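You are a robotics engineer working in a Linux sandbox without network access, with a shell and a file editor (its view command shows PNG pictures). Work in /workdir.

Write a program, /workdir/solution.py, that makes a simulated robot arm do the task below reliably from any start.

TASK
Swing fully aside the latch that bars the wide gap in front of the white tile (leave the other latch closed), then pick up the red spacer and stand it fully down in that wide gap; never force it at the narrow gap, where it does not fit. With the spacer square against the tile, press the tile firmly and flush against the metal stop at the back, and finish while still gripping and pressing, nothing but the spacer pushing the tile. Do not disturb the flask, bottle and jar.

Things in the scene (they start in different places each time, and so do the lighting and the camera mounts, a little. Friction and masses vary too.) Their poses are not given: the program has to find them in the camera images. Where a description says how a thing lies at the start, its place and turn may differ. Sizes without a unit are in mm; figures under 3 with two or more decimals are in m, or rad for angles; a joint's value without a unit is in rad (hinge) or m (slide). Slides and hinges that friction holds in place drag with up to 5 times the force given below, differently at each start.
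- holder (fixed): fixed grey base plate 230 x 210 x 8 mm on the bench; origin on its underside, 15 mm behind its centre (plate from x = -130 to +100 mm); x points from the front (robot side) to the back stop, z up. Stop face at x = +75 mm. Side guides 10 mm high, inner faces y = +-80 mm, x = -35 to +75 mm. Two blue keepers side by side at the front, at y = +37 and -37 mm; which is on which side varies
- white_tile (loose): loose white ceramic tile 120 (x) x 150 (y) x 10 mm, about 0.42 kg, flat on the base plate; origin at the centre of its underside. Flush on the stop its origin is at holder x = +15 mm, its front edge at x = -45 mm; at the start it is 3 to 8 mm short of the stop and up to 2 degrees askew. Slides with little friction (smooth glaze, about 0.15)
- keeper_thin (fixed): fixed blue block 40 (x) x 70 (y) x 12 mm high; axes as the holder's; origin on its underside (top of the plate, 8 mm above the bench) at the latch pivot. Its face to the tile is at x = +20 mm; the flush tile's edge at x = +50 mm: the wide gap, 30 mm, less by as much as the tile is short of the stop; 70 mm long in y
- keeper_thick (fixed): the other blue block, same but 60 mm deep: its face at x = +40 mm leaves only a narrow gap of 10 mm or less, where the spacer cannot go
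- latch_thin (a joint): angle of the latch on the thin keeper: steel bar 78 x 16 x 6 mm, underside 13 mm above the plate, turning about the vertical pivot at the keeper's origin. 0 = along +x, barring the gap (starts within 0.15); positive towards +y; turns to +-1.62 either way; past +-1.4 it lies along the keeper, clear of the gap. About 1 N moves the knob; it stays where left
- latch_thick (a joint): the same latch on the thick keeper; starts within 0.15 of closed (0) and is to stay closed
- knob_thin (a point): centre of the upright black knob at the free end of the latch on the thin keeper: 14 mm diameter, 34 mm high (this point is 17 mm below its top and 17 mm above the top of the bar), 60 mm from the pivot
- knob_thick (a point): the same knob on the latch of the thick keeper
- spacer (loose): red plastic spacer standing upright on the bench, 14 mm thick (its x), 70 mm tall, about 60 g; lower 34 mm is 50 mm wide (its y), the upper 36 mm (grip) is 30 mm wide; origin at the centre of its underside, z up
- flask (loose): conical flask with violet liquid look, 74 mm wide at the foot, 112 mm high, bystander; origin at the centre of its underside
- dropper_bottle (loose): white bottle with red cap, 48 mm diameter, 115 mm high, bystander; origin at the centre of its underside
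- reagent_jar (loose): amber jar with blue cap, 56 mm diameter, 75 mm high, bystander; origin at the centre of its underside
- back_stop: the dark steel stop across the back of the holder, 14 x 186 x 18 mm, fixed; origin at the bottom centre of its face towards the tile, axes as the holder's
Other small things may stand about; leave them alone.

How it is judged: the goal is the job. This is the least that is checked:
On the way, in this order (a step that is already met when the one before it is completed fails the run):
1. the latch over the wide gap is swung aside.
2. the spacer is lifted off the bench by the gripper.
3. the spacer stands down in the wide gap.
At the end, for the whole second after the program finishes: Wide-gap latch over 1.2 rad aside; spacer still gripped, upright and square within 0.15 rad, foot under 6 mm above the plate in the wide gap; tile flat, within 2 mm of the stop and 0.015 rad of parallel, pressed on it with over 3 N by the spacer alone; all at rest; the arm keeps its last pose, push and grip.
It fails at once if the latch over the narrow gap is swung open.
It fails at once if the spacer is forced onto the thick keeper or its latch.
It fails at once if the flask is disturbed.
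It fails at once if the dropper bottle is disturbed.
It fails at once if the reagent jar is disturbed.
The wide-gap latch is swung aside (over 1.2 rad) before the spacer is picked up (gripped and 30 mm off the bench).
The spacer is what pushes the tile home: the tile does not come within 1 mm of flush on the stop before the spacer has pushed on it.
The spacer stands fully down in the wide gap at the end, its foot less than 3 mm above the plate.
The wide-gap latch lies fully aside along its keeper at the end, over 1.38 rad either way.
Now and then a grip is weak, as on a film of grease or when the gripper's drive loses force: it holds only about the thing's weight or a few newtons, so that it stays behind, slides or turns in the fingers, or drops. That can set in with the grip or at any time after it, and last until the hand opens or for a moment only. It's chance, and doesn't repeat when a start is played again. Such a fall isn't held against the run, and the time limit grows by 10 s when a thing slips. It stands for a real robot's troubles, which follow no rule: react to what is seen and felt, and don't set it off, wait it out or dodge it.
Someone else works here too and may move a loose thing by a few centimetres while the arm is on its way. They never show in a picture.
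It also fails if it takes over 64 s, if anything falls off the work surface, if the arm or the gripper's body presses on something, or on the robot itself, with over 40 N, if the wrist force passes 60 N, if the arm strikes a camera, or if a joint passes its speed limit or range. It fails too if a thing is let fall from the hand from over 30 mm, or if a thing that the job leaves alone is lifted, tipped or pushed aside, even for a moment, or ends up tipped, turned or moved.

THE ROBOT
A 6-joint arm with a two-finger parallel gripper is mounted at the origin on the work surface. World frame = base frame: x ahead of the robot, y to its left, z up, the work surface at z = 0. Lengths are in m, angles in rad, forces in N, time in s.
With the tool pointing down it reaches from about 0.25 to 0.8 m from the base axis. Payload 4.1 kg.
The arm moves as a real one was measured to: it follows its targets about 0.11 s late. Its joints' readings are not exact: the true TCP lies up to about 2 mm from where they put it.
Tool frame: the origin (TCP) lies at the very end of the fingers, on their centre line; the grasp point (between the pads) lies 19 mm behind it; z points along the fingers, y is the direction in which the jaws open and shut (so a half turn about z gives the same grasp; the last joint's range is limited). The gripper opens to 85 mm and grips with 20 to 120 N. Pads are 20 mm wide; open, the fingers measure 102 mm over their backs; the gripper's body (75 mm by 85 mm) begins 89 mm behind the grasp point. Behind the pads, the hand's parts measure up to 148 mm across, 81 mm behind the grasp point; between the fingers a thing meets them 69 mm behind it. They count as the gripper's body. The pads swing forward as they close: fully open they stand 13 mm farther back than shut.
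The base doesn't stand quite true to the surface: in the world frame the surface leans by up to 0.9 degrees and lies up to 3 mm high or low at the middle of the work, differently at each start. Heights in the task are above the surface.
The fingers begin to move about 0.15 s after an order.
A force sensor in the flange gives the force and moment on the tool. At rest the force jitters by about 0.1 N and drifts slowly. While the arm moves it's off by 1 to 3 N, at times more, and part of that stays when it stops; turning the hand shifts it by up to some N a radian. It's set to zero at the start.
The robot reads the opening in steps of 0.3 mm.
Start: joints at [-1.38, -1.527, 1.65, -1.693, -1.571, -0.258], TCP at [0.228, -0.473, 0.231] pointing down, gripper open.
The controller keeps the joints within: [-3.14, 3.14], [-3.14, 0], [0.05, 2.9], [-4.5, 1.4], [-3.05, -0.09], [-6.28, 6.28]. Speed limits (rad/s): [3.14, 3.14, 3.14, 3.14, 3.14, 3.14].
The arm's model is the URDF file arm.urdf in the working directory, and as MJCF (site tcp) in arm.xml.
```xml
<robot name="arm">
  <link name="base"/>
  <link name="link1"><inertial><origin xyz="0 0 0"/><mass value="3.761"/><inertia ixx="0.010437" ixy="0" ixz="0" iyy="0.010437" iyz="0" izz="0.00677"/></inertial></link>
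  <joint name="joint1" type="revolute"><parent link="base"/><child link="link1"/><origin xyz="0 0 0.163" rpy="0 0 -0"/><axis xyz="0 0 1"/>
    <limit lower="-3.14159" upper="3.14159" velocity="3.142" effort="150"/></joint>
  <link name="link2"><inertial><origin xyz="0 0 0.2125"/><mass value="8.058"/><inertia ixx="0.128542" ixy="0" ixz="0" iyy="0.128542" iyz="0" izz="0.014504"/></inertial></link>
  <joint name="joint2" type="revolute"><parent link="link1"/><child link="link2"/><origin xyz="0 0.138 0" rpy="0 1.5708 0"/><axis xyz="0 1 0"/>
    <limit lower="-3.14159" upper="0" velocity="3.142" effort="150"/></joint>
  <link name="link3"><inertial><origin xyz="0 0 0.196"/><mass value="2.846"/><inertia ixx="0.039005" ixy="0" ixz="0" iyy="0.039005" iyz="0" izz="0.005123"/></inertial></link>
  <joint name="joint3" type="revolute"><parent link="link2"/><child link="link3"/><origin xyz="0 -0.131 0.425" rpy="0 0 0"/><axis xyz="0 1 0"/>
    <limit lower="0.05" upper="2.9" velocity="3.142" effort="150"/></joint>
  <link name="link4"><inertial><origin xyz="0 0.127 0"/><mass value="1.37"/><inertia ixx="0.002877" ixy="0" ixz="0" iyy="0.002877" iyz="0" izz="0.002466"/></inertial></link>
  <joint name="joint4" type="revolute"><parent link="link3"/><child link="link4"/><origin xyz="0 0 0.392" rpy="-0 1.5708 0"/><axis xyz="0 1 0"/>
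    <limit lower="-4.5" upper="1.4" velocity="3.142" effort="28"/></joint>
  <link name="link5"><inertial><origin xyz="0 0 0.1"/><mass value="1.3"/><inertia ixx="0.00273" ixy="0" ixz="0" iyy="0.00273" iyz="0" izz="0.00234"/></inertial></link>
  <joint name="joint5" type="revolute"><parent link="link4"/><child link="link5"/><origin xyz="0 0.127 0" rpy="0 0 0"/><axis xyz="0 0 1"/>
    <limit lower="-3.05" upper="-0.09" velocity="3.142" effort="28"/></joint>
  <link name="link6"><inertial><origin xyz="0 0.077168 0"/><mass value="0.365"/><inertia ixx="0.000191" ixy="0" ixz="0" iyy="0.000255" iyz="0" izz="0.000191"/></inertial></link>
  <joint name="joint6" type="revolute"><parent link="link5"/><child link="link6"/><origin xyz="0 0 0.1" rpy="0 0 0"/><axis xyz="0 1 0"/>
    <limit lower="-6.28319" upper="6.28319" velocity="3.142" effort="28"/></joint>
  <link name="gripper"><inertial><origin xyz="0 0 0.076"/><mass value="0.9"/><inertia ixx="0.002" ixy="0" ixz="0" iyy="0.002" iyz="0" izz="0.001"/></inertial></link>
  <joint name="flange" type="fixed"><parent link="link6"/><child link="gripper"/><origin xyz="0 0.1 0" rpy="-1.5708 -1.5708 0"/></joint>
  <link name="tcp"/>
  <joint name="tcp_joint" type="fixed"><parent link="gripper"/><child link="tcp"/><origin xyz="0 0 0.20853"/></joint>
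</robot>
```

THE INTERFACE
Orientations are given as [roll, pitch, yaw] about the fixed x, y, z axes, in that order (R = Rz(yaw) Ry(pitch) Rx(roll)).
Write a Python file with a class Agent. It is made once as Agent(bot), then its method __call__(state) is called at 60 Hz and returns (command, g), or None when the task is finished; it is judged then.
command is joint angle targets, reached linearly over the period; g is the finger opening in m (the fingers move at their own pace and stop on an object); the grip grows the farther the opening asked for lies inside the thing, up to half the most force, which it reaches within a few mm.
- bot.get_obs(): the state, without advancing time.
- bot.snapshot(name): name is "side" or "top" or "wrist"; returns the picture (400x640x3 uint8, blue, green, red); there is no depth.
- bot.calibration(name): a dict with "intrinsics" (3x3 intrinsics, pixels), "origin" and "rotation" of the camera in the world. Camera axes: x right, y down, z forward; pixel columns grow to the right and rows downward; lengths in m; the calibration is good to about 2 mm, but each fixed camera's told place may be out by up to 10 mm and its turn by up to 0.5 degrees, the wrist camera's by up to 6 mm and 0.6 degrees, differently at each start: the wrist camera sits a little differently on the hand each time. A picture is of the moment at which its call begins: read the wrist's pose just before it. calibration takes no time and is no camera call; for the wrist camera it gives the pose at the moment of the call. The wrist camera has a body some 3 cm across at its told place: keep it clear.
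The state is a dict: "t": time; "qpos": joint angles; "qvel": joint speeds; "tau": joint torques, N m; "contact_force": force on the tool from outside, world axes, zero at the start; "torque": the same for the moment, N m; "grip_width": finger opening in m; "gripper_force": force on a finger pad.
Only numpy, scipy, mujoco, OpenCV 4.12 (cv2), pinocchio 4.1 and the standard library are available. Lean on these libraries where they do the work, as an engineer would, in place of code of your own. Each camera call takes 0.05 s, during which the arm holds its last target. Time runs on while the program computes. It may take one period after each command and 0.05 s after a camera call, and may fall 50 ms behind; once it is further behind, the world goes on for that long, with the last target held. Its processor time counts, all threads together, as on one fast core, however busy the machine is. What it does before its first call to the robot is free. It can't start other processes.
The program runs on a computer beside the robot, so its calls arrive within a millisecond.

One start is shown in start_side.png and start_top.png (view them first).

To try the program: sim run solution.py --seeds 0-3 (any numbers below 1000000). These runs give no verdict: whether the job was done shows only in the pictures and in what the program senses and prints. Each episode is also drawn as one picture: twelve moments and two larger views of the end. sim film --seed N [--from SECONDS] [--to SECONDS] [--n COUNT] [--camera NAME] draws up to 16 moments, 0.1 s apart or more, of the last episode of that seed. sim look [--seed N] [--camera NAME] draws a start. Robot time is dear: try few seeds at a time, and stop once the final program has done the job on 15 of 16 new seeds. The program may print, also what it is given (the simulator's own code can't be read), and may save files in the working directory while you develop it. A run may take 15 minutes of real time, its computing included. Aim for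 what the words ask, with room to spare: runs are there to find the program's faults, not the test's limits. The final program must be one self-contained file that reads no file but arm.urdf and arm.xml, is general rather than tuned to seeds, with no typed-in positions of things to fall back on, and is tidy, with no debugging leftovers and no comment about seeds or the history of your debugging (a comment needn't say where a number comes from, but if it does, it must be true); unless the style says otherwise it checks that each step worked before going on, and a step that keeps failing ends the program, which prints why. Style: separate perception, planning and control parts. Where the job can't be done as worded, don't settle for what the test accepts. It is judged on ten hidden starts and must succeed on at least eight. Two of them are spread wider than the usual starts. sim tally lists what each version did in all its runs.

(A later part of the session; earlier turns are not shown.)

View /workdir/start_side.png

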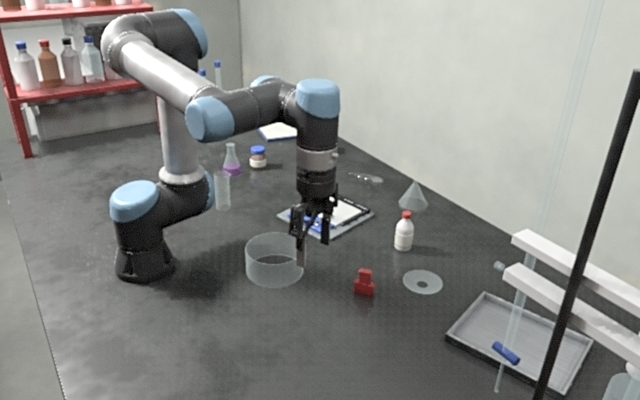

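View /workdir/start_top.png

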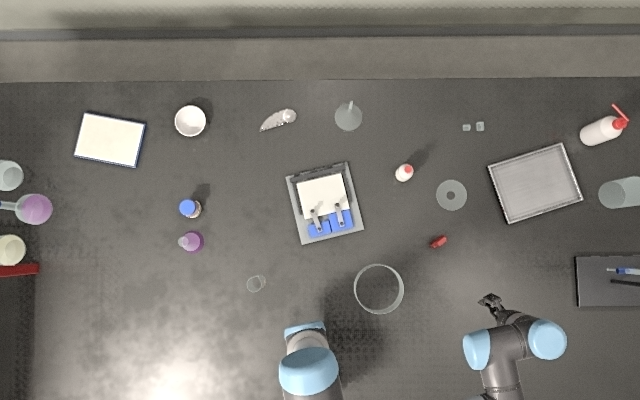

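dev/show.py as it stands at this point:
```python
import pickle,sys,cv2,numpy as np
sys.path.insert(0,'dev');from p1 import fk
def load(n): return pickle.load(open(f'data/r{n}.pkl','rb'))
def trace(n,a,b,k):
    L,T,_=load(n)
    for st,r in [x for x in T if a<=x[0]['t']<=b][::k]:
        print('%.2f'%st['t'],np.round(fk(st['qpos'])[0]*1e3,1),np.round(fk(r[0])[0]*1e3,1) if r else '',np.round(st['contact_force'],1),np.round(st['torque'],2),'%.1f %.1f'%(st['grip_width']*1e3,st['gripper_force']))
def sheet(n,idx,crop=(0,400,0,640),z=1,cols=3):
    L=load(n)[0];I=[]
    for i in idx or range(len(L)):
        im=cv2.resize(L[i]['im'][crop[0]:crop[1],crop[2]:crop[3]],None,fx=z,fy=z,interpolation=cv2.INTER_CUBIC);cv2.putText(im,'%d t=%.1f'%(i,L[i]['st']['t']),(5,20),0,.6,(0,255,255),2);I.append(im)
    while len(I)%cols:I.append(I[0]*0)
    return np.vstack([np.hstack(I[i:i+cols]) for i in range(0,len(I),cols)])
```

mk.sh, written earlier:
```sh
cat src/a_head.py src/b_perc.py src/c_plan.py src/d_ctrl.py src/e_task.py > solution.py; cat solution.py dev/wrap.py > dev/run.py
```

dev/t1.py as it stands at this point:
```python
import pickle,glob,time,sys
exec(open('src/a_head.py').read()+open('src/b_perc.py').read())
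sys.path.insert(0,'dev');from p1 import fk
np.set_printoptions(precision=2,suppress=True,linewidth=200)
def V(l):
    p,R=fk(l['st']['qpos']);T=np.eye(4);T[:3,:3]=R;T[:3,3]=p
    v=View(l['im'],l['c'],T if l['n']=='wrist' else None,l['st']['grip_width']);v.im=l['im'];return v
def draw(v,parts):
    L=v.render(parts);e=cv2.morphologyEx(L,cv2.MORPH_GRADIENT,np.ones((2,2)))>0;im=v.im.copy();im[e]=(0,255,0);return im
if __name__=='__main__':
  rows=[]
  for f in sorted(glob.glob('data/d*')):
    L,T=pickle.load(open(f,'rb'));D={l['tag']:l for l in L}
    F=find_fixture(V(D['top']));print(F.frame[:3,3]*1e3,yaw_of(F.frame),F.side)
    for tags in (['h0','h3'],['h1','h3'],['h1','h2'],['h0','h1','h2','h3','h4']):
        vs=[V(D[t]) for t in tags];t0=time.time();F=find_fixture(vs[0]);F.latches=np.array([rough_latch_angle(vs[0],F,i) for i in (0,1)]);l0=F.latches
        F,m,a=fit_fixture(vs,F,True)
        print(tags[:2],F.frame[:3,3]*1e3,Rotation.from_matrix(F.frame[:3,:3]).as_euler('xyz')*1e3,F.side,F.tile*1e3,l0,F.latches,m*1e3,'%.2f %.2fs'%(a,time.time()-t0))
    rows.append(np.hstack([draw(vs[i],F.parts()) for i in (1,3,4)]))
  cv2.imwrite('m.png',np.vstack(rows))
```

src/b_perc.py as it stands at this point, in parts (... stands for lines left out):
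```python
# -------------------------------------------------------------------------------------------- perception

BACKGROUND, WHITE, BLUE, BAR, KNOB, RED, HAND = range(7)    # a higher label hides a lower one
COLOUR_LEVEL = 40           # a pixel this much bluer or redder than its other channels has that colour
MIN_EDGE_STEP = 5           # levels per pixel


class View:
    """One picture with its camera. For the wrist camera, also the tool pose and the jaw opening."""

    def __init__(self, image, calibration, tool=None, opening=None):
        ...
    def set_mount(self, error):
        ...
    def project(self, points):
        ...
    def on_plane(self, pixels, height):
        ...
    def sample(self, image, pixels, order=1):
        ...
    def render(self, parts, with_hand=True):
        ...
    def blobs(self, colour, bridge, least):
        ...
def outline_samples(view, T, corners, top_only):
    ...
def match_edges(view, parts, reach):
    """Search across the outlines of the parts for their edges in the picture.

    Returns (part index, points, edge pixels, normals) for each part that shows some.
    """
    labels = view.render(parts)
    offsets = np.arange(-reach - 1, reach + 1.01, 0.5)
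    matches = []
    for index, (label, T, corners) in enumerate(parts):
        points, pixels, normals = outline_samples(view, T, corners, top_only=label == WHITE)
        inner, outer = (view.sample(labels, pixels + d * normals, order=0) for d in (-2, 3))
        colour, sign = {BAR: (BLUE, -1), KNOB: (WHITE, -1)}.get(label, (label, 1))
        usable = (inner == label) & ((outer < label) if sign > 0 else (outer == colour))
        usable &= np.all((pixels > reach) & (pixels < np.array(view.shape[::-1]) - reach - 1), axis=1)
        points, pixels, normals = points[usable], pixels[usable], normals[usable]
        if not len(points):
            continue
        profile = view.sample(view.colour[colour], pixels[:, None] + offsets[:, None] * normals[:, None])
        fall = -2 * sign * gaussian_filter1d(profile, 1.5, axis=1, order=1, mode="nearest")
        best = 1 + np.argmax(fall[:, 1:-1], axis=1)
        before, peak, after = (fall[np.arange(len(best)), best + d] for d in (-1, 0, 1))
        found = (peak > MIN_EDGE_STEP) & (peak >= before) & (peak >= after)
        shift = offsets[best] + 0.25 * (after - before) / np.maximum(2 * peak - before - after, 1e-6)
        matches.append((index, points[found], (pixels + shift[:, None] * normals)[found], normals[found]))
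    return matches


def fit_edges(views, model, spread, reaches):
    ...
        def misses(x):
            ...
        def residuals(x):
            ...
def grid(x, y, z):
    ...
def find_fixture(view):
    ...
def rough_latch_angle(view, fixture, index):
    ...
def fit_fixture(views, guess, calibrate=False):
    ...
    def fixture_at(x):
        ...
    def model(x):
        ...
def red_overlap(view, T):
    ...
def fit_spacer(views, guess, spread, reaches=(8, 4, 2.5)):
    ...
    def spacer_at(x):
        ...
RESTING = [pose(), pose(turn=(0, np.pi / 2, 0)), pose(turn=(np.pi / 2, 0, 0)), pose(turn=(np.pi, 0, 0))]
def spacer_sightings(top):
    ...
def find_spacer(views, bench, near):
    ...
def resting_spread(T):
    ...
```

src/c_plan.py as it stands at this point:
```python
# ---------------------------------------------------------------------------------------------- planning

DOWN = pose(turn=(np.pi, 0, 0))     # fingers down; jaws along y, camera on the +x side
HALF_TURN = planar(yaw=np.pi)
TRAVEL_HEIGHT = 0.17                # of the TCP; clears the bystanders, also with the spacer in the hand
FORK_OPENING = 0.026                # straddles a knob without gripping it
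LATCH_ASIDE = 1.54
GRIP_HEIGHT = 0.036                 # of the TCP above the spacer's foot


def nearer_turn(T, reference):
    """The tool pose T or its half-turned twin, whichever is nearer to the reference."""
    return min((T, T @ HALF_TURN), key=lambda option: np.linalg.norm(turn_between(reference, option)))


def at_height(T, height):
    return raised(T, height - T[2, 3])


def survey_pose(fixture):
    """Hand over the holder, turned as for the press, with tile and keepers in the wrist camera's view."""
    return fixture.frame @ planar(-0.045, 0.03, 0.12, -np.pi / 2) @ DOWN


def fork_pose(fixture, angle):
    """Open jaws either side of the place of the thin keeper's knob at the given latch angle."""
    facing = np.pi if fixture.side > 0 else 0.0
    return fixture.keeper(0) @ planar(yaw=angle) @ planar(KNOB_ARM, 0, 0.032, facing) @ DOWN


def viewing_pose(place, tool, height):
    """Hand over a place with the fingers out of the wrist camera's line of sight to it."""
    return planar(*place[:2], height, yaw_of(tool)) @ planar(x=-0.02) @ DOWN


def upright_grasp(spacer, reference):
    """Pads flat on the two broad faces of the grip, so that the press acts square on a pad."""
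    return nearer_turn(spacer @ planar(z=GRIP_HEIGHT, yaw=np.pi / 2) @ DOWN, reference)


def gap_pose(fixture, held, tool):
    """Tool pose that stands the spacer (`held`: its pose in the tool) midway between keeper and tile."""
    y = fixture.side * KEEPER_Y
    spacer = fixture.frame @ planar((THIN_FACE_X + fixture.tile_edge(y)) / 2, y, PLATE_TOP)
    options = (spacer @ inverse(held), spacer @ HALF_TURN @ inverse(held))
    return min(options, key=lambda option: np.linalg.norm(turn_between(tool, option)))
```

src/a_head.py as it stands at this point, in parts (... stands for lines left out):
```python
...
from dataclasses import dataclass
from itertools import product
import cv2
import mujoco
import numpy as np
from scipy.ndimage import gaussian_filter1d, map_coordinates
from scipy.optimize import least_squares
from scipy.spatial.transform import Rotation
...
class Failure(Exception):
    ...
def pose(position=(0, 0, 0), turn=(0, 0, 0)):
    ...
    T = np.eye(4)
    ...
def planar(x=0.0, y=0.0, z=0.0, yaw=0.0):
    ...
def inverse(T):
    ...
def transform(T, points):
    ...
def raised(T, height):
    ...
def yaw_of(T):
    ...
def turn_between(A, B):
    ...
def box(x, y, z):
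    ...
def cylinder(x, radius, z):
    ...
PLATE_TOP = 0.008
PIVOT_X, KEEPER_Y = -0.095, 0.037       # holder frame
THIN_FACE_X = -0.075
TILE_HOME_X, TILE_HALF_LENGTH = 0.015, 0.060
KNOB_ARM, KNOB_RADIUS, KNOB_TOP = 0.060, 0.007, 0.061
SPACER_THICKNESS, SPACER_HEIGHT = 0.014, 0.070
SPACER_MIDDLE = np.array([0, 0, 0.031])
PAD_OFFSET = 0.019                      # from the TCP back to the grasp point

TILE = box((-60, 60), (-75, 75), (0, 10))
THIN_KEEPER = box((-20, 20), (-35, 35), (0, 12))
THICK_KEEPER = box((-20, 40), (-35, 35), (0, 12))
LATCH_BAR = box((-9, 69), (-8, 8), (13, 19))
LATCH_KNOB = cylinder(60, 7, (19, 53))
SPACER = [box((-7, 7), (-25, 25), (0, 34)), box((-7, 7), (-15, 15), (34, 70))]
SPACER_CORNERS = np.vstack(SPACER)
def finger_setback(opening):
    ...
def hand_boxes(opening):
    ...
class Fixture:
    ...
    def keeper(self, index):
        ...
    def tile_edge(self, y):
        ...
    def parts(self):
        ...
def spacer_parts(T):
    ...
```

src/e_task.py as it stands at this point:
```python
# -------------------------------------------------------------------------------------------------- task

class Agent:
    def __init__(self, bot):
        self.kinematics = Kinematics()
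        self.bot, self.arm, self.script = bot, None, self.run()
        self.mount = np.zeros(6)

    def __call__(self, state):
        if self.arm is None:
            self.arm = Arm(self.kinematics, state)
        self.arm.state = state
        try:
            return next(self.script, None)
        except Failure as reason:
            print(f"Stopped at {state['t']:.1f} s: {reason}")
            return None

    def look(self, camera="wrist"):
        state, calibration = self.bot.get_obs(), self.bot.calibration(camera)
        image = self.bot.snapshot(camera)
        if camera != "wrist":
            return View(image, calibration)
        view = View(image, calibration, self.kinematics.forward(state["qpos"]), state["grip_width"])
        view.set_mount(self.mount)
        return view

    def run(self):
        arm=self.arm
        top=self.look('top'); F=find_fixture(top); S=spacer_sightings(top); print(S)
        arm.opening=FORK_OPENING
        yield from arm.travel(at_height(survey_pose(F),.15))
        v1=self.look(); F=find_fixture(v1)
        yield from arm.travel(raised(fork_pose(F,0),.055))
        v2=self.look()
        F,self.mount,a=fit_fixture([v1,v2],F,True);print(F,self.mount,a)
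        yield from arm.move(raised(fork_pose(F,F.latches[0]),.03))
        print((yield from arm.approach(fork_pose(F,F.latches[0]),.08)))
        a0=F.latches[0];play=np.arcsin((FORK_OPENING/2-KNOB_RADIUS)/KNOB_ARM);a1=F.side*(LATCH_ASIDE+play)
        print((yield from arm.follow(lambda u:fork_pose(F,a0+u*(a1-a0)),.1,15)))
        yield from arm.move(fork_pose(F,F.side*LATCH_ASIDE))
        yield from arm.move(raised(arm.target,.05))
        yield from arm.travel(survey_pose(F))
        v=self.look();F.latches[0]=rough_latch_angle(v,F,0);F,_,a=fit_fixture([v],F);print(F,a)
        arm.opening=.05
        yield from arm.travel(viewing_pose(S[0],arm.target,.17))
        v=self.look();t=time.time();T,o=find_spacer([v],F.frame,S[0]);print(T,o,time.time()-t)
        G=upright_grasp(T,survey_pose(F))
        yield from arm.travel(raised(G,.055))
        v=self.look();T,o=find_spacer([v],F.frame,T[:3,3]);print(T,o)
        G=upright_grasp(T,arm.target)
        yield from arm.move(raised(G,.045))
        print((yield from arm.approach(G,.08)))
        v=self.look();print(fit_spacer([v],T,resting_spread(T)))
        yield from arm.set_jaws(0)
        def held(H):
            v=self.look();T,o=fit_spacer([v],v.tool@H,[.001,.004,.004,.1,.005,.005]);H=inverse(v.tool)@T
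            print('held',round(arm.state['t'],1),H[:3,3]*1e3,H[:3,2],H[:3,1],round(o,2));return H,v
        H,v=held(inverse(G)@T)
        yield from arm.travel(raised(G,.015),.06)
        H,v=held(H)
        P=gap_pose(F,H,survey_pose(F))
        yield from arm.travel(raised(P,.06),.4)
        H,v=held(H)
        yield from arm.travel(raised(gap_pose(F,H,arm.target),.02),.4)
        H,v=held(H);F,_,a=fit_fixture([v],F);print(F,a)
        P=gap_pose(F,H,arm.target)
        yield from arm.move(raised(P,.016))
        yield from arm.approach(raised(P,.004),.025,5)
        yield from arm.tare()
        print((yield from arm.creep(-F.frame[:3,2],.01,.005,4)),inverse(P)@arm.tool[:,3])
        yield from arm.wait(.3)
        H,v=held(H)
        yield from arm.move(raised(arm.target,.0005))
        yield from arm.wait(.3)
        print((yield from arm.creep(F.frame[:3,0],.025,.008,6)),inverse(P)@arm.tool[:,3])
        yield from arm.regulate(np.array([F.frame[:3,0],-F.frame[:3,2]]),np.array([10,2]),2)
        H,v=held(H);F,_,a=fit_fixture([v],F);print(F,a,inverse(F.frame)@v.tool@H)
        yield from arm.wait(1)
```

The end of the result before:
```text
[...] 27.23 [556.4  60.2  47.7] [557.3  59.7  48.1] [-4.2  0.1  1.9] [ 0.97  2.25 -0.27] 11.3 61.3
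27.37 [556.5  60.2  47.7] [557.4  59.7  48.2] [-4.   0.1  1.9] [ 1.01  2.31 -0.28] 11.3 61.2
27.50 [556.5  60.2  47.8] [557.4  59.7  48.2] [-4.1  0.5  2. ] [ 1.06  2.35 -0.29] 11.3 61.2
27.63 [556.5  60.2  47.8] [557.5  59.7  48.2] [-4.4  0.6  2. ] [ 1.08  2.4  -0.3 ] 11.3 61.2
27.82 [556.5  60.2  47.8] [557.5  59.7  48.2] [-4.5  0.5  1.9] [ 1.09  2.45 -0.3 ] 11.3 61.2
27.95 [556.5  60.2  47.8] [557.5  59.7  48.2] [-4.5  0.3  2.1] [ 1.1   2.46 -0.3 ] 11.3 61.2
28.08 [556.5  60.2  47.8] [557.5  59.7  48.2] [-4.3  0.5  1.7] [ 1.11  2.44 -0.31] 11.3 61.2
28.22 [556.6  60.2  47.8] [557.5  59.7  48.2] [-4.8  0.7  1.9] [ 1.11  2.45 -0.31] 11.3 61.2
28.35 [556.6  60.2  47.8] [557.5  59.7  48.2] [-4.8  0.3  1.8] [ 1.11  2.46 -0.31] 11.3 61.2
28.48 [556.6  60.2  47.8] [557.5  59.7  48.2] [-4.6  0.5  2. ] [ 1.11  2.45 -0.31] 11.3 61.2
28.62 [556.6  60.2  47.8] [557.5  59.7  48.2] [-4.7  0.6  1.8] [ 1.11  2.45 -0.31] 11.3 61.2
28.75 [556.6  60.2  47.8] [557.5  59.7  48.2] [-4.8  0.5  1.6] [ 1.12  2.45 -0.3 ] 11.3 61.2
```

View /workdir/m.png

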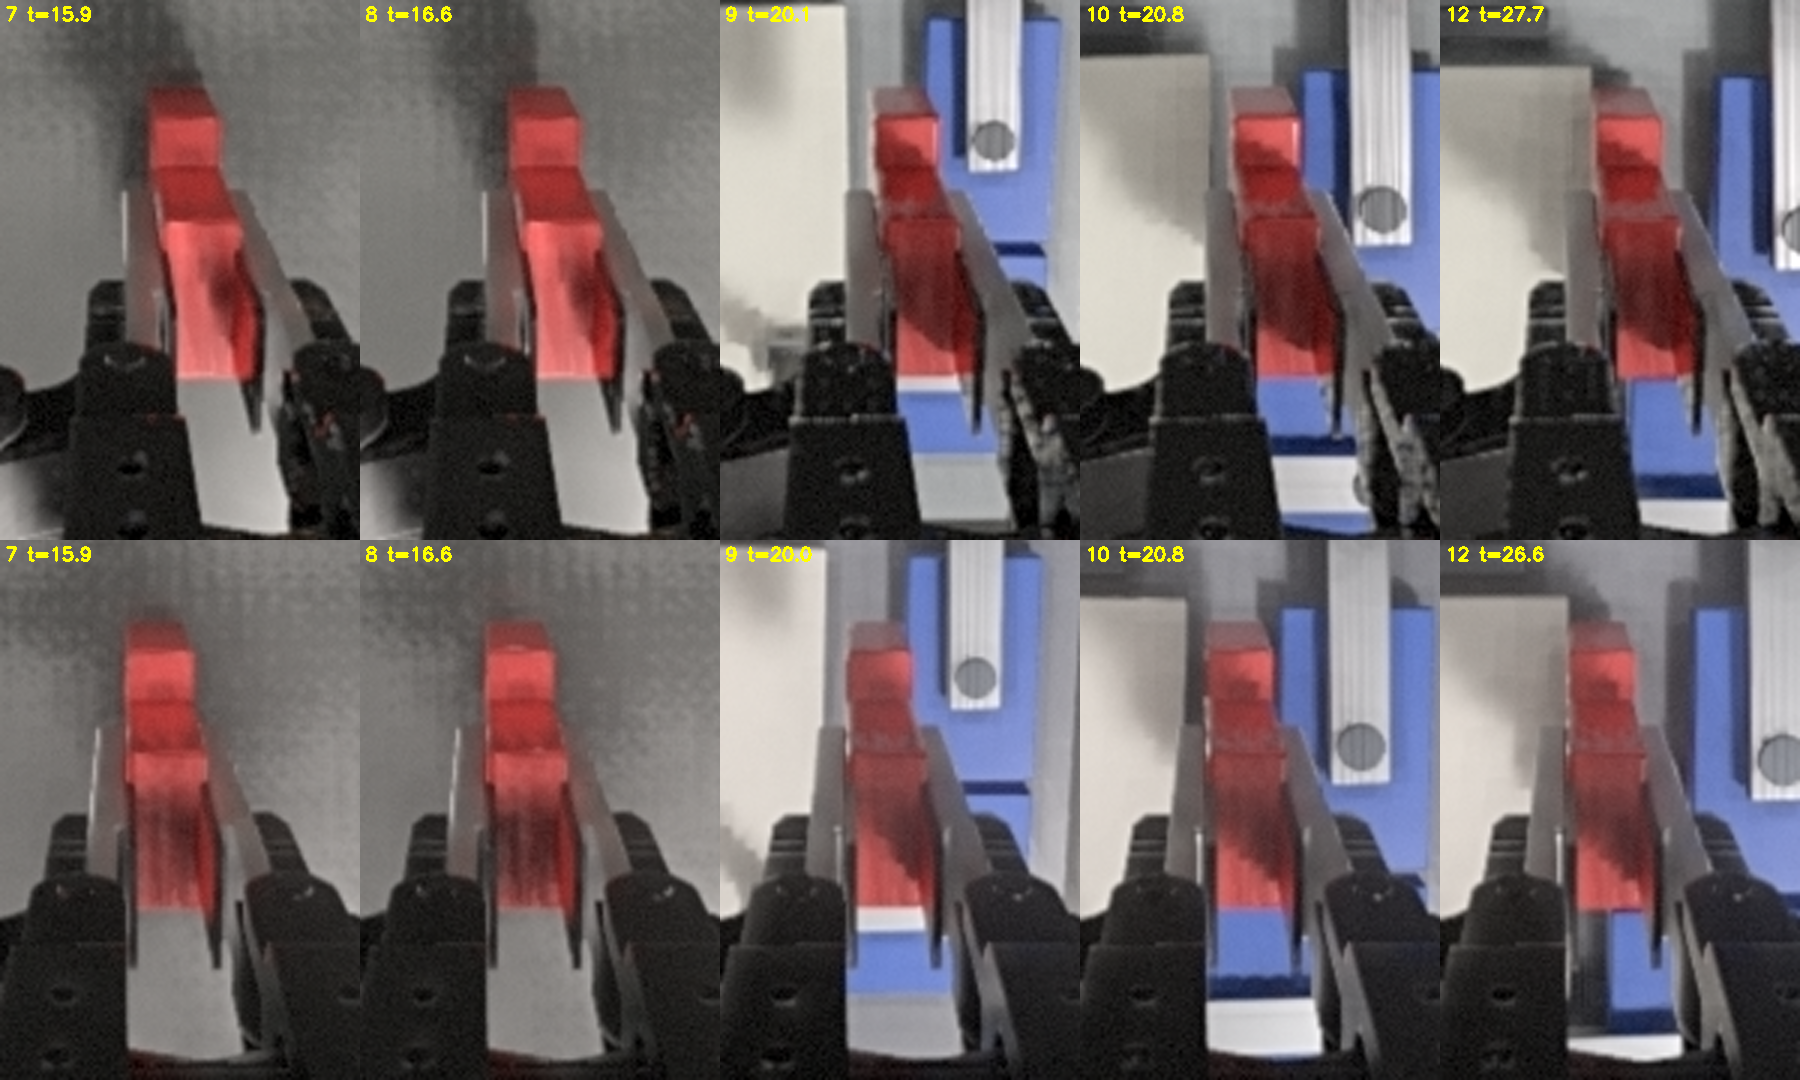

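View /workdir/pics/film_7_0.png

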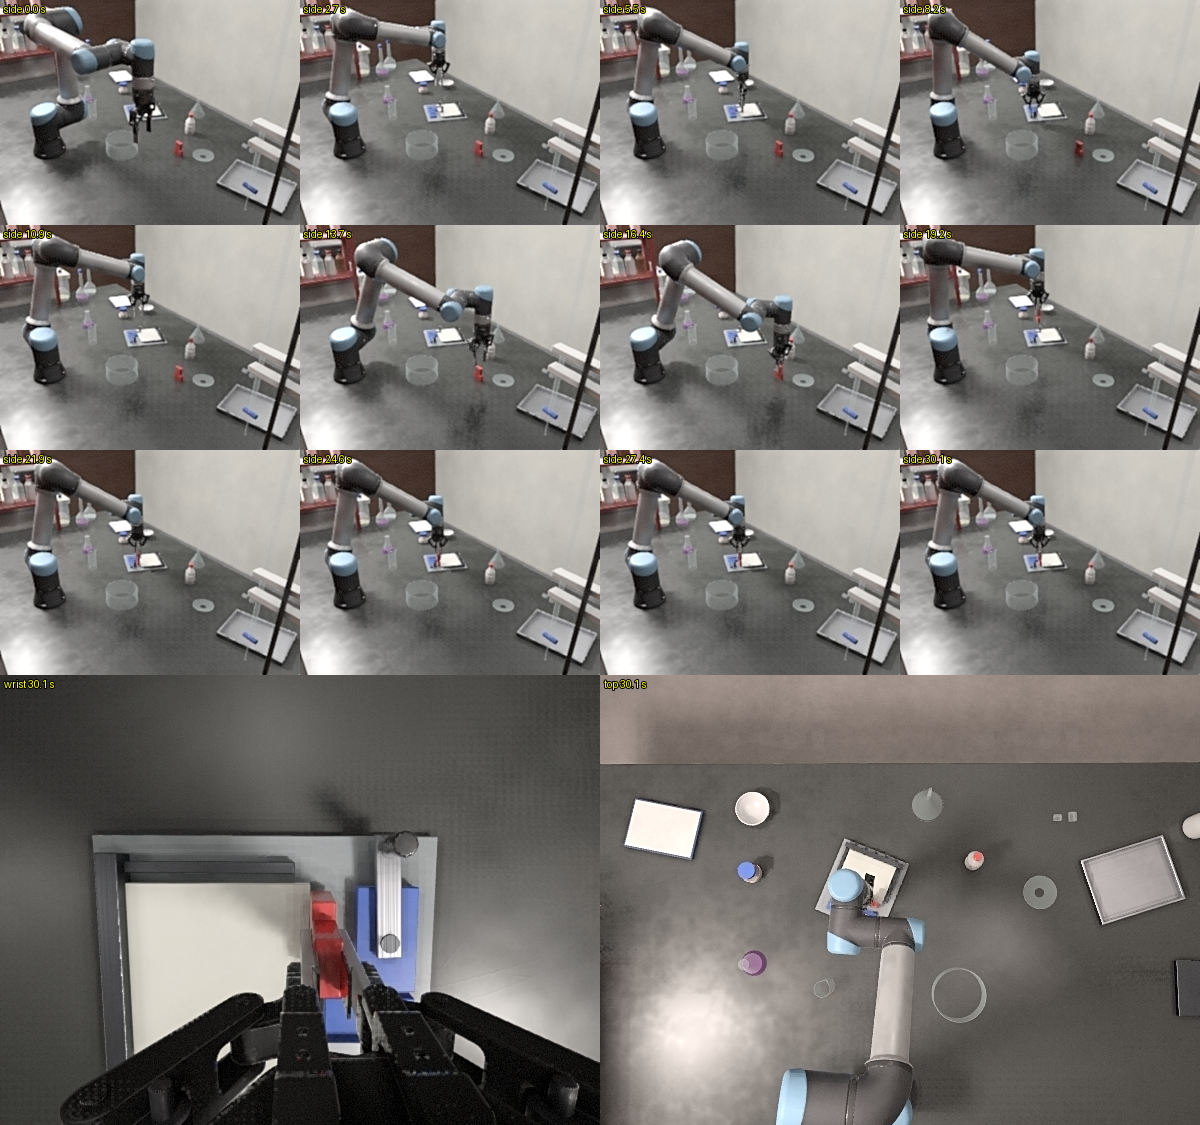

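```bash
cd /workdir; python - <<'E'
s=open('src/b_perc.py').read()
old=s[s.index("        best = 1 + np.argmax(fall"):s.index("        shift = offsets[best]")]
new='''        inside = fall[:, 1:-1]
        peaks = (inside > MIN_EDGE_STEP) & (inside >= fall[:, :-2]) & (inside >= fall[:, 2:])
        # The spacer's faces differ much in redness, so its outline is the outermost edge, not the strongest.
        merit = np.arange(1, inside.shape[1] + 1) if label == RED else inside
        best, found = 1 + np.argmax(peaks * merit, axis=1), peaks.any(axis=1)
        before, peak, after = (fall[np.arange(len(best)), best + d] for d in (-1, 0, 1))
'''
open('src/b_perc.py','w').write(s.replace(old,new))
E
cat > dev/t3.py <<'E'
exec(open('dev/t1.py').read().split("if __name__")[0])
from show import load
rows=[]
for n in (54422,87560):
    L,T,m=load(n);ims=[]
    H0=inverse(planar(z=.036,yaw=np.pi/2)@pose(turn=(np.pi,0,0)))
    for i in range(7,13):
        v=V(L[i]);v.set_mount(m)
        T,o=fit_spacer([v],v.tool@H0,[.001,.004,.004,.1,.005,.005]);H=inverse(v.tool)@T
        print(i,H[:3,3]*1e3,H[:3,2]*1e3,o)
        if i==7:H0=H
        im=cv2.resize(np.clip(v.colour[RED]*2.5,0,255).astype(np.uint8)[170:310,300:390],None,fx=4,fy=4,interpolation=0);im=cv2.cvtColor(im,cv2.COLOR_GRAY2BGR)
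        for _,p,e,nn in match_edges(v,spacer_parts(T),4):
            for a,b in zip(e,v.project(transform(T,p))):
                cv2.circle(im,tuple(((a-[299.5,169.5])*4).astype(int)),2,(0,0,255),-1);cv2.circle(im,tuple(((b-[299.5,169.5])*4).astype(int)),1,(0,255,0),-1)
        ims.append(im)
    rows.append(np.hstack(ims[:5]))
cv2.imwrite('m.png',np.vstack(rows))
E
python dev/t3.py
```

View /workdir/m.png

```text
7 [-0.68  0.29 37.99] [    0.6     -1.32 -1000.  ] 0.9811074918566776
8 [-0.82  0.48 39.59] [  -9.74   -2.43 -999.95] 0.9810333551340745
9 [-1.88  0.82 41.65] [  -7.58   -3.35 -999.97] 0.8551818805765271
10 [-8.04  1.31 37.93] [ 118.33   -3.52 -992.97] 0.9151014274981217
11 [-0.74  1.01 40.27] [ -18.44   -2.8  -999.83] 0.8908730158730159
12 [-0.68  1.21 41.16] [ -27.44   -3.53 -999.62] 0.8589076723016905
7 [-0.51  0.09 36.14] [  -4.18    0.38 -999.99] 0.9626777251184834
8 [-0.41  0.08 36.26] [  -6.33    0.96 -999.98] 0.963226571767497
9 [-7.8   0.46 35.53] [ 118.18   -0.45 -992.99] 0.9502103786816269
10 [-0.08  0.48 34.77] [    1.75     1.05 -1000.  ] 0.8777239709443099
11 [-0.3   0.36 36.54] [ -15.39    0.9  -999.88] 0.9127272727272727
12 [-0.55  0.87 38.63] [ -27.75   -1.45 -999.61] 0.9251824817518248
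```

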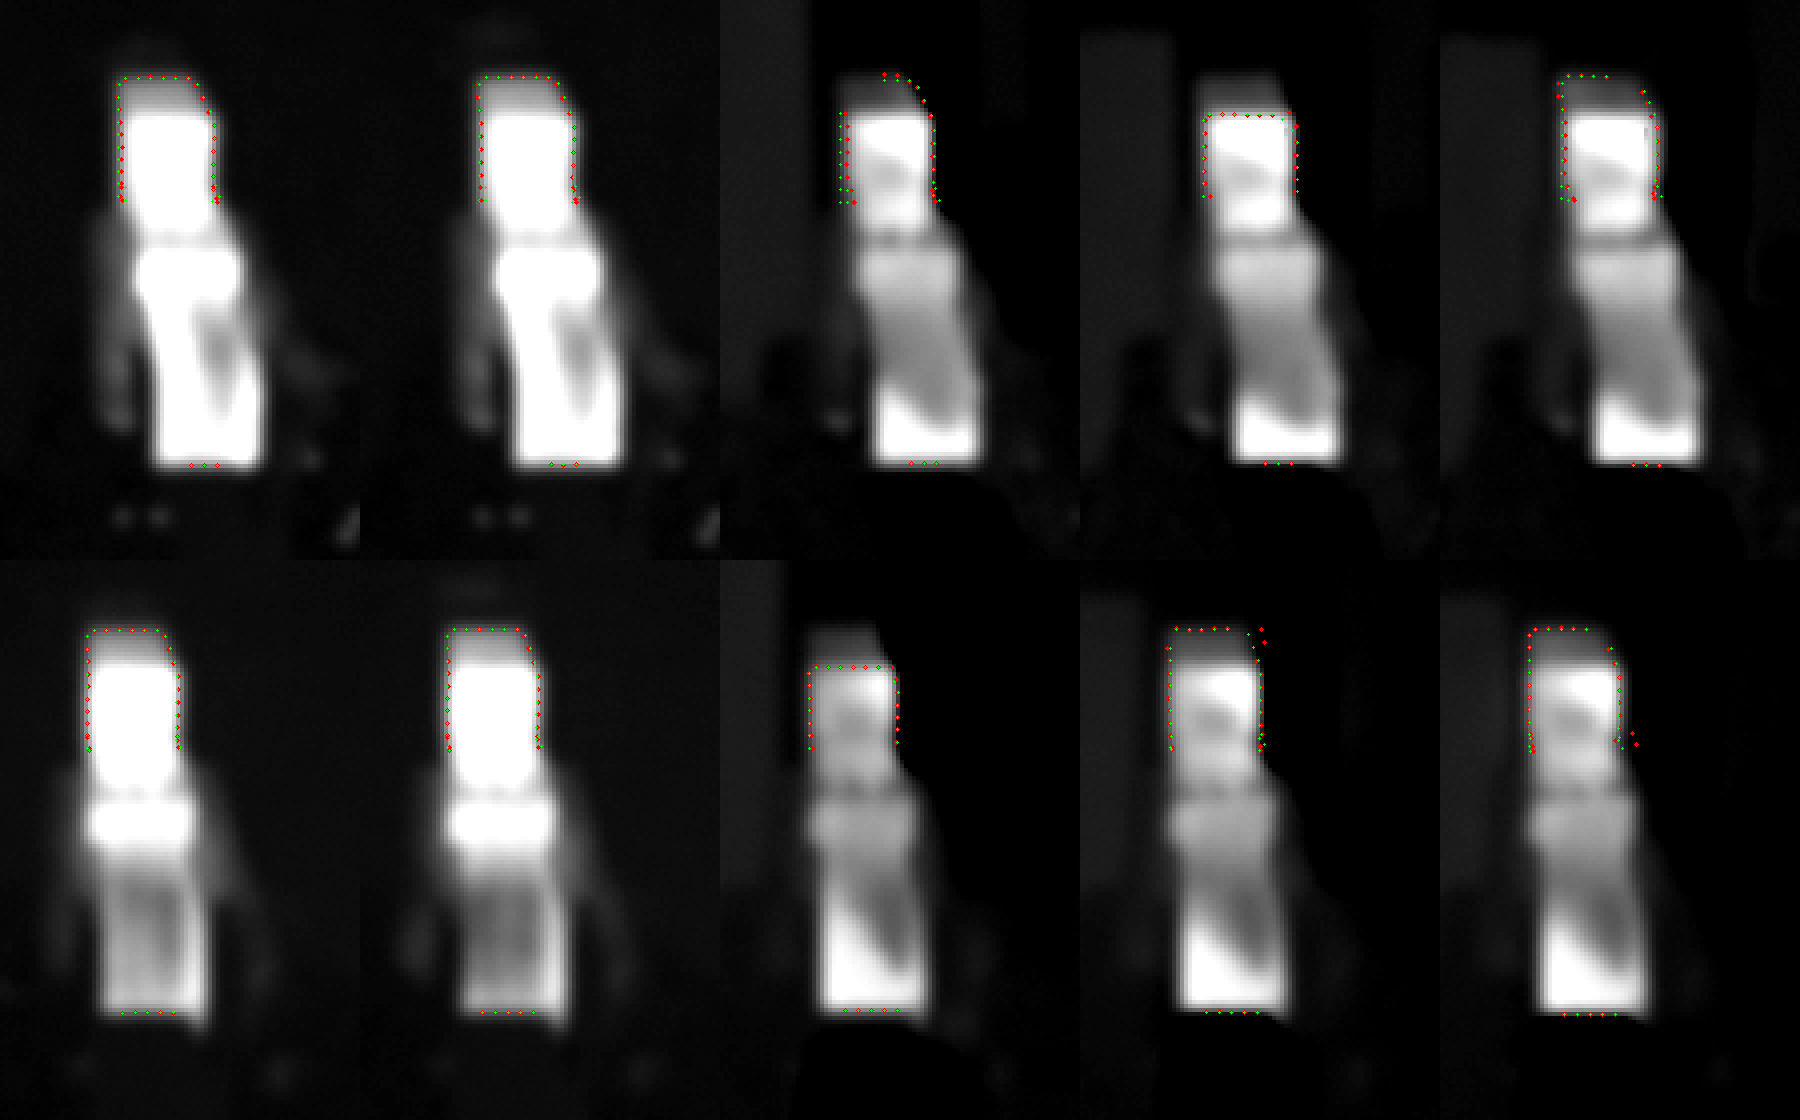

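```bash
cd /workdir; python - <<'E'
s=open('src/b_perc.py').read()
s=s.replace("MIN_EDGE_STEP = 5           # levels per pixel","MIN_EDGE_STEP = 3           # levels per pixel")
s+='''def grip_mark(view):
    """Tool x at which the held spacer's top ends, seen between the fingers. It shifts if the spacer slips."""
    xs = np.arange(-34, 20, 0.25)
    line = transform(view.tool, box(xs, (-3, 0, 3), [1000 * (GRIP_HEIGHT - SPACER_HEIGHT)]))
    redness = view.sample(view.colour[RED], view.project(line)).reshape(-1, 3).mean(axis=1)
    return xs[np.argmax(redness > 30)] / 1000


'''
open('src/b_perc.py','w').write(s)
s=open('src/c_plan.py').read()
s=s.replace("GRIP_HEIGHT = 0.036                 # of the TCP above the spacer's foot\n","")
open('src/c_plan.py','w').write(s)
s=open('src/a_head.py').read()
s=s.replace("PAD_OFFSET = 0.019                      # from the TCP back to the grasp point","GRIP_HEIGHT = 0.036                     # of the TCP above the foot of the gripped spacer")
open('src/a_head.py','w').write(s)
s=open('src/e_task.py').read()
s=s.replace("""            v=self.look();T,o=fit_spacer([v],v.tool@H,[.001,.004,.004,.1,.005,.005]);H=inverse(v.tool)@T
            print('held',round(arm.state['t'],1),H[:3,3]*1e3,H[:3,2],H[:3,1],round(o,2));return H,v""","""            v=self.look();T,o=fit_spacer([v],v.tool@H,[.001,.004,.004,.1,.005,.005]);H2=inverse(v.tool)@T
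            print('held',round(arm.state['t'],1),H2[:3,3]*1e3,H2[:3,2],round(o,2),grip_mark(v)*1e3,arm.state['grip_width'],arm.state['gripper_force'])
            if arm.state['grip_width']<.005: self.look('top');raise Failure('dropped')
            return H,v""").replace("print(F,self.mount,a)","print(F.side,F.tile,F.latches,self.mount,a)").replace("print(F,a","print(F.tile,F.latches,a").replace("print(T,o","print(T[:3,3],T[2,2],o").replace("print(fit_spacer([v],T,resting_spread(T)))","T,o=fit_spacer([v],T,resting_spread(T));print(T[:3,3],o)").replace(",inverse(F.frame)@v.tool@H",",(inverse(F.frame)@v.tool@H)[:3,3]")
open('src/e_task.py','w').write(s)
E
sh mk.sh; sim run dev/run.py --seeds 2-9 | grep -v drawn
```

```text
seed 2: ran (29.42 s, 0.1 s of it while the program computed)
  peaks (forces smoothed over 0.04 s; joint_speed as a share of its limit): {'wrist_N': 8.49, 'joint_speed': 0.69}; upsets: ['spacer was moved 19 mm at 12.6 s']
  printed:
    [array([ 0.5554, -0.4138,  0.03  ]), array([ 0.7498, -0.3038,  0.03  ])]
    -1 [ 0.0108 -0.0011  0.0253] [0.0847 0.0328] [-0.0019 -0.0035 -0.0009  0.0012  0.0015  0.0007] 0.89937106918239
    True
    True
    [ 0.0106 -0.0013  0.0265] [-1.5603  0.0067] 0.8697183098591549
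    [ 0.5615 -0.4253 -0.004 ] 0.9999515354782289 0.8917345750873108 0.05572938919067383
    [ 0.5618 -0.4259 -0.0041] 0.9999502770325317 0.9375
    True
    [ 0.5618 -0.4258 -0.0046] 0.9324770642201835
    held 15.9 [-1.1552 -0.7531 39.0633] [ 0.0031 -0.0033 -1.    ] 0.97 -14.75 0.011297999999999999 61.497992277145386
    held 16.6 [-1.0293 -0.7468 39.4566] [-0.0025 -0.0037 -1.    ] 0.98 -14.75 0.011297999999999999 61.31738305091858
    held 20.3 [-0.4824 -0.3571 38.422 ] [-0.0774 -0.0046 -0.997 ] 0.75 -13.5 0.011297999999999999 61.27806544303894
    held 20.9 [-0.3899 -0.656  36.1922] [ 0.0181 -0.0019 -0.9998] 0.83 -13.5 0.011297999999999999 61.27800464630127
    [ 0.0105 -0.0013  0.0208] [-1.5588  0.1192] 0.9306930693069307
    True [-0.     -0.0002 -0.0009  1.    ]
    held 23.2 [ 0.076  -0.0716 32.2878] [ 0.0437  0.0004 -0.999 ] 0.84 -13.5 0.011297999999999999 61.33340835571289
    True [-0.0001 -0.0097 -0.001   1.    ]
    held 27.1 [-1.2858 -0.2634 40.7982] [-0.0073 -0.0052 -1.    ] 0.88 -13.75 0.011297999999999999 61.39161883620545
    [ 0.0149 -0.0013 -0.0053] [-1.5607  0.1192] 0.7757009345794392 [-0.0523 -0.037   0.0091]
    log data/r79733.pkl t=28.1
seed 3: ran (27.23 s, 0.1 s of it while the program computed)
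  peaks (forces smoothed over 0.04 s; joint_speed as a share of its limit): {'wrist_N': 9.39, 'joint_speed': 0.68}; upsets: ['spacer was moved 25 mm at 1.1 s']
  printed:
    [array([ 0.5701, -0.2541,  0.03  ]), array([ 0.7074, -0.2936,  0.03  ])]
    -1 [ 0.0104  0.0009 -0.0145] [ 0.1328 -0.0906] [-0.0005  0.0006  0.0013  0.0032  0.0051  0.0013] 0.9476082004555809
    True
    True
    [ 0.0103  0.0006 -0.0145] [-1.5447 -0.0957] 0.9858657243816255
    [ 0.5601 -0.2225 -0.0018] 0.9998723631168288 0.9195530726256983 0.06652569770812988
    [ 0.5598 -0.2237 -0.0018] 0.9998867446551358 0.9429121231558691
    True
    [ 0.5595 -0.2239 -0.0019] 0.9206984357948345
    held 14.8 [-0.2817 -0.0298 37.1441] [-0.0012 -0.0007 -1.    ] 0.96 -15.25 0.011028999999999999 61.07235074043274
    held 15.5 [-0.3263  0.0031 37.1185] [-0.0005 -0.0006 -1.    ] 0.95 -15.25 0.011028999999999999 60.74145197868347
    held 17.7 [-0.3445  0.2283 38.4606] [-0.0315 -0.0019 -0.9995] 0.81 -15.0 0.011028999999999999 60.733641386032104
    held 18.4 [-0.415   0.0729 37.5038] [ 0.0012 -0.0015 -1.    ] 0.87 -14.25 0.011028999999999999 60.73196768760681
    [ 0.0103  0.0006 -0.0147] [-1.5573 -0.0957] 0.9902912621359223
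    True [ 0.0001 -0.0001  0.0004  1.    ]
    held 20.9 [-0.6387  0.3475 38.8105] [-0.007  -0.0016 -1.    ] 0.92 -14.5 0.011028999999999999 60.914154052734375
    True [-0.     -0.011   0.0002  1.    ]
    held 24.9 [-0.4449  0.7194 39.4868] [-0.0181 -0.0031 -0.9998] 0.92 -15.0 0.011028999999999999 60.84893775405362
    [0.0151 0.0005 0.0017] [-1.5577 -0.0957] 0.7714285714285715 [-0.0516 -0.0369  0.008 ]
    log data/r26405.pkl t=25.9
seed 4: ran (29.51 s, 0.09 s of it while the program computed)
  peaks (forces smoothed over 0.04 s; joint_speed as a share of its limit): {'wrist_N': 10.99, 'joint_speed': 0.69}
  printed:
    [array([ 0.5337, -0.2448,  0.03  ]), array([ 0.6781, -0.3179,  0.03  ])]
    -1 [0.0115 0.0011 0.0317] [ 0.0198 -0.0657] [ 0.0005  0.0014 -0.0012  0.0007  0.0006  0.0001] 0.9285714285714286
    True
    True
    [0.0111 0.0008 0.032 ] [-1.5288 -0.0762] 0.8881118881118881
    [ 0.5461 -0.2468 -0.0014] 0.9999879871379521 0.8854262144821264 0.07361769676208496
    [ 0.5445 -0.2467 -0.0016] 0.9999837893243692 0.9365284974093264
    True
    [ 0.544  -0.2469 -0.0017] 0.951276102088167
    held 15.7 [ 0.2077  0.8526 36.7353] [-0.0104 -0.0024 -0.9999] 0.94 -15.75 0.011567 62.0824134349823
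    held 16.3 [ 0.1591  0.7197 36.3135] [-0.0081 -0.002  -1.    ] 0.96 -16.0 0.012912 24.985297322273254
    held 19.2 [ 0.0617  1.2159 39.1166] [-0.0231 -0.0042 -0.9997] 0.9 -14.5 0.013180999999999998 24.989062249660492
    held 19.9 [ 0.3308  1.2275 36.9173] [-0.008  -0.0029 -1.    ] 0.92 -13.75 0.013180999999999998 24.98839259147644
    [0.0114 0.0008 0.0311] [-1.5405 -0.0762] 0.94
    False [-0.0001 -0.      0.0053  1.    ]
    held 23.4 [ 0.063   1.3189 34.641 ] [-0.0143 -0.0026 -0.9999] 0.93 -15.75 0.013180999999999998 24.990844130516052
    True [-0.0003 -0.0091  0.0058  1.    ]
    held 27.2 [-0.3041  1.5732 36.5415] [-0.0295 -0.0029 -0.9996] 0.94 -16.25 0.013180999999999998 24.303569421172142
    [0.0153 0.0008 0.0025] [-1.5407 -0.0762] 0.7864077669902912 [-0.0519 -0.0366  0.002 ]
    log data/r16448.pkl t=28.2
seed 5: ran (28.63 s, 0.08 s of it while the program computed)
  peaks (forces smoothed over 0.04 s; joint_speed as a share of its limit): {'wrist_N': 8.3, 'joint_speed': 0.69}
  printed:
    [array([ 0.4597, -0.212 ,  0.03  ]), array([ 0.703 , -0.3171,  0.03  ])]
    1 [ 0.0122  0.0015 -0.0088] [-0.0238 -0.0996] [-0.0008  0.0048  0.0008  0.0016 -0.0004  0.0001] 0.9257142857142857
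    True
    True
    [ 0.0121  0.0014 -0.0075] [ 1.4854 -0.1127] 0.9602888086642599
    [ 0.4641 -0.2134 -0.0053] 0.999900961869007 0.9054187192118227 0.06251001358032227
    [ 0.4644 -0.214  -0.0055] 0.9998906662985223 0.9486139283299526
    True
    [ 0.4641 -0.2137 -0.0058] 0.9394964299135663
    held 15.2 [-0.1355  0.9369 38.6701] [-0.015  -0.0041 -0.9999] 0.96 -15.25 0.011297999999999999 61.23995304107666
    held 15.9 [ 0.0337  0.8053 38.3599] [-0.0148 -0.0038 -0.9999] 0.96 -15.25 0.011297999999999999 60.76159358024597
    held 19.5 [ 0.0962  0.8499 39.5534] [-0.0274 -0.0045 -0.9996] 0.82 -15.0 0.011297999999999999 60.80014944076538
    held 20.1 [ 0.1965  0.8227 36.0959] [-0.0004 -0.0023 -1.    ] 0.89 -14.75 0.011297999999999999 60.80142259597778
    [ 0.0118  0.0013 -0.009 ] [ 1.4941 -0.0939] 0.8856088560885609
    True [-0.0001 -0.0002 -0.0005  1.    ]
    held 22.5 [ 0.8912  1.1029 32.0243] [ 0.0219 -0.002  -0.9998] 0.88 -14.75 0.011297999999999999 60.94906568527222
    True [-0.0002 -0.0093 -0.0007  1.    ]
    held 26.3 [-0.186   1.2123 40.1413] [-0.0252 -0.0048 -0.9997] 0.91 -15.0 0.011297999999999999 60.9732463281307
    [ 0.0141  0.001  -0.0165] [ 1.4935 -0.094 ] 0.7869415807560137 [-0.0519  0.037   0.0087]
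    log data/r95670.pkl t=27.3
seed 6: ran (26.02 s, 0.08 s of it while the program computed)
  peaks (forces smoothed over 0.04 s; joint_speed as a share of its limit): {'wrist_N': 9.11, 'joint_speed': 0.69}
  printed:
    [array([ 0.3966, -0.1838,  0.03  ]), array([ 0.6769, -0.3595,  0.03  ])]
    1 [ 0.012   0.0011 -0.032 ] [ 0.1115 -0.0187] [-0.001  -0.0002  0.004   0.0046  0.0014  0.0005] 0.9128787878787878
    True
    True
    [ 0.0121  0.0011 -0.0317] [ 1.527  -0.0161] 0.956989247311828
    [ 0.3998 -0.1738  0.0017] 0.9999967765540735 0.8921200750469043 0.05723142623901367
    [ 0.3987 -0.1749  0.0016] 0.9999996705665734 0.9294554455445545
    True
    [ 0.398  -0.1752  0.0013] 0.9272981475008738
    held 13.2 [-0.4301  1.1925 37.3222] [-0.0053 -0.0033 -1.    ] 0.97 -15.75 0.011297999999999999 60.96009850502014
    held 13.9 [-0.3125  1.1138 37.2755] [-0.0065 -0.0031 -1.    ] 0.97 -15.75 0.011297999999999999 60.44988512992859
    held 16.4 [-0.1976  1.4419 38.197 ] [-0.015  -0.0046 -0.9999] 0.85 -14.75 0.011297999999999999 60.44807553291321
    held 17.1 [-0.3219  1.6661 37.238 ] [-0.0032 -0.0038 -1.    ] 0.93 -14.5 0.011297999999999999 60.44816493988037
    [ 0.0121  0.0011 -0.0317] [ 1.5259 -0.0135] 0.9357142857142857
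    True [-0.     -0.0001  0.0018  1.    ]
    held 19.9 [ 0.0864  1.5605 35.0085] [ 0.0089 -0.0033 -1.    ] 0.93 -14.75 0.011297999999999999 60.61200499534607
    True [-0.0002 -0.0085  0.0018  1.    ]
    held 23.7 [-0.5385  1.8621 38.4938] [-0.0104 -0.0045 -0.9999] 0.94 -14.5 0.011297999999999999 60.56567430496216
    [ 0.0139  0.0011 -0.0193] [ 1.5721 -0.0139] 0.8606271777003485 [-0.0523  0.037   0.0063]
    log data/r70934.pkl t=24.7
seed 7: ran (27.69 s, 0.07 s of it while the program computed)
  peaks (forces smoothed over 0.04 s; joint_speed as a share of its limit): {'wrist_N': 8.97, 'joint_speed': 0.69}
  printed:
    [array([ 0.4544, -0.2022,  0.03  ]), array([ 0.6661, -0.2984,  0.03  ])]
    -1 [ 0.0098 -0.      0.0308] [-0.1     0.0534] [ 0.0009 -0.0004  0.0029  0.0045  0.0025  0.0004] 0.9525959367945824
    True
    True
    [ 0.0097 -0.0003  0.032 ] [-1.539   0.0434] 0.9821428571428571
    [ 0.4539 -0.1996 -0.002 ] 0.9999395706431872 0.872946330777656 0.0569005012512207
    [ 0.4539 -0.2006 -0.0022] 0.9999390778081612 0.9310793237971391
    True
    [ 0.4537 -0.201  -0.0026] 0.938004402054292
    held 15.3 [-0.4851 -0.5358 39.1376] [ 0.0037 -0.0025 -1.    ] 0.96 -14.5 0.011297999999999999 61.144248247146606
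    held 16.0 [-0.6251 -0.5218 39.3391] [ 0.0042 -0.0027 -1.    ] 0.96 -14.5 0.011297999999999999 60.792120695114136
    held 18.9 [ 0.1491 -0.7429 37.1782] [-0.0923 -0.003  -0.9957] 0.76 -13.0 0.010759999999999999 66.01292967796326
    held 19.6 [-1.0142 -0.6695 39.3106] [ 0.0323 -0.0022 -0.9995] 0.88 -12.0 0.010759999999999999 66.01256489753723
    [ 0.0094 -0.0003  0.0264] [-1.545   0.0434] 0.9405940594059405
    True [-0.0001 -0.0001 -0.0031  1.    ]
    held 21.4 [-0.1318 -0.6992 36.4539] [ 0.0422 -0.0019 -0.9991] 0.9 -12.0 0.010759999999999999 66.27936601638794
    True [-0.0002 -0.0102 -0.0033  1.    ]
    held 25.3 [-1.0718 -0.1129 41.9046] [ 0.0118 -0.004  -0.9999] 0.92 -12.25 0.010759999999999999 66.53330521658063
    [ 0.0149 -0.0003 -0.0027] [-1.5362  0.0434] 0.8301886792452831 [-0.0522 -0.0367  0.0114]
    log data/r38135.pkl t=26.4
seed 8: ran (27.91 s, 0.09 s of it while the program computed)
  peaks (forces smoothed over 0.04 s; joint_speed as a share of its limit): {'wrist_N': 10.59, 'joint_speed': 0.69}; upsets: ['spacer was moved 16 mm at 10.5 s']
  printed:
    [array([ 0.5945, -0.2467,  0.03  ]), array([ 0.6836, -0.3556,  0.03  ])]
    1 [ 0.008   0.0009 -0.0172] [-0.0569 -0.1201] [ 0.0028 -0.0005  0.0005  0.0039 -0.0025 -0.001 ] 0.916504854368932
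    True
    True
    [ 0.008   0.0009 -0.0167] [ 1.5036 -0.1161] 0.9328358208955224
    [ 0.6053 -0.2265 -0.0007] 0.999990209324839 0.8703339882121808 0.05427742004394531
    [ 0.6049 -0.2267 -0.0009] 0.9999937817536111 0.9208494208494209
    True
    [ 0.6046 -0.2269 -0.0012] 0.9508945565283593
    held 13.8 [-0.0425  0.4582 36.5866] [-0.0047 -0.0025 -1.    ] 0.9 -15.5 0.011297999999999999 61.29018187522888
    held 14.5 [ 0.1148  0.3787 36.4752] [-0.0083 -0.0023 -1.    ] 0.95 -15.5 0.013718999999999999 8.906509280204773
    held 17.3 [-0.0603  0.743  39.434 ] [-0.0233 -0.0041 -0.9997] 0.95 -14.25 0.013718999999999999 8.909724801778793
    held 18.0 [ 0.1329  0.7285 36.6131] [-0.0003 -0.0022 -1.    ] 0.95 -14.0 0.013718999999999999 8.912865221500397
    [ 0.0077  0.0009 -0.0164] [ 1.5078 -0.1157] 0.9056603773584906
    False [ 0.     -0.      0.0054  1.    ]
    held 21.5 [-0.3202  0.789  35.0221] [-0.0195 -0.0019 -0.9998] 0.96 -16.5 0.013718999999999999 8.9088673889637
    True [-0.     -0.0114  0.0059  1.    ]
    held 25.6 [ 0.2358  1.3727 38.1358] [-0.0419 -0.004  -0.9991] 0.96 -15.5 0.013987999999999999 8.932935521006584
    [0.0148 0.0001 0.0003] [ 1.5531 -0.1175] 0.8830188679245283 [-0.0514  0.0368  0.0016]
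    log data/r30289.pkl t=26.6
seed 9: ran (27.77 s, 0.1 s of it while the program computed)
  peaks (forces smoothed over 0.04 s; joint_speed as a share of its limit): {'wrist_N': 9.14, 'joint_speed': 0.69}; upsets: ['spacer was moved 22 mm at 10.6 s']
  printed:
    [array([ 0.4071, -0.2494,  0.03  ]), array([ 0.7537, -0.3315,  0.03  ])]
    1 [ 0.0115  0.0016 -0.0135] [ 0.0828 -0.0975] [-0.0014  0.0002  0.0004 -0.0024 -0.0018 -0.0002] 0.9213483146067416
    True
    True
    [ 0.0115  0.0016 -0.0117] [ 1.5172 -0.0911] 0.9071428571428571
    [ 0.3781 -0.2652  0.0006] 0.9999975114337663 0.8975609756097561 0.05422234535217285
    [ 0.3789 -0.2641  0.0005] 0.9999959706833431 0.9489528795811518
    True
    [ 0.3782 -0.2633  0.0004] 0.9275202354672554
    held 14.0 [ 0.597   1.316  37.4094] [-0.0304 -0.003  -0.9995] 0.94 -16.0 0.011297999999999999 60.95423698425293
    held 14.7 [ 0.6927  1.1487 36.8841] [-0.0274 -0.0024 -0.9996] 0.95 -16.0 0.011297999999999999 60.47114610671997
    held 18.0 [-6.7209  1.8302 36.0392] [ 0.0976 -0.0071 -0.9952] 0.78 -15.0 0.011297999999999999 60.448429584503174
    held 18.7 [ 1.3514  1.3725 34.9704] [-0.0161 -0.0024 -0.9999] 0.65 -14.75 0.011297999999999999 60.44246792793274
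    [ 0.0113  0.0016 -0.0104] [ 1.513  -0.0907] 0.9578544061302682
    True [ 0.0001 -0.0001  0.003   1.    ]
    held 21.7 [ 1.2737  1.5969 32.6071] [ 0.0045 -0.0012 -1.    ] 0.68 -14.5 0.011297999999999999 60.64716339111328
    True [-0.0001 -0.0086  0.0029  1.    ]
    held 25.4 [ 0.831   1.1408 36.8181] [-0.0246 -0.0024 -0.9997] 0.72 -14.75 0.011297999999999999 60.581268668174744
    [ 0.0135  0.001  -0.0236] [ 1.563  -0.0894] 0.8436363636363636 [-0.0529  0.0368  0.0053]
    log data/r60639.pkl t=26.5
8 run
```

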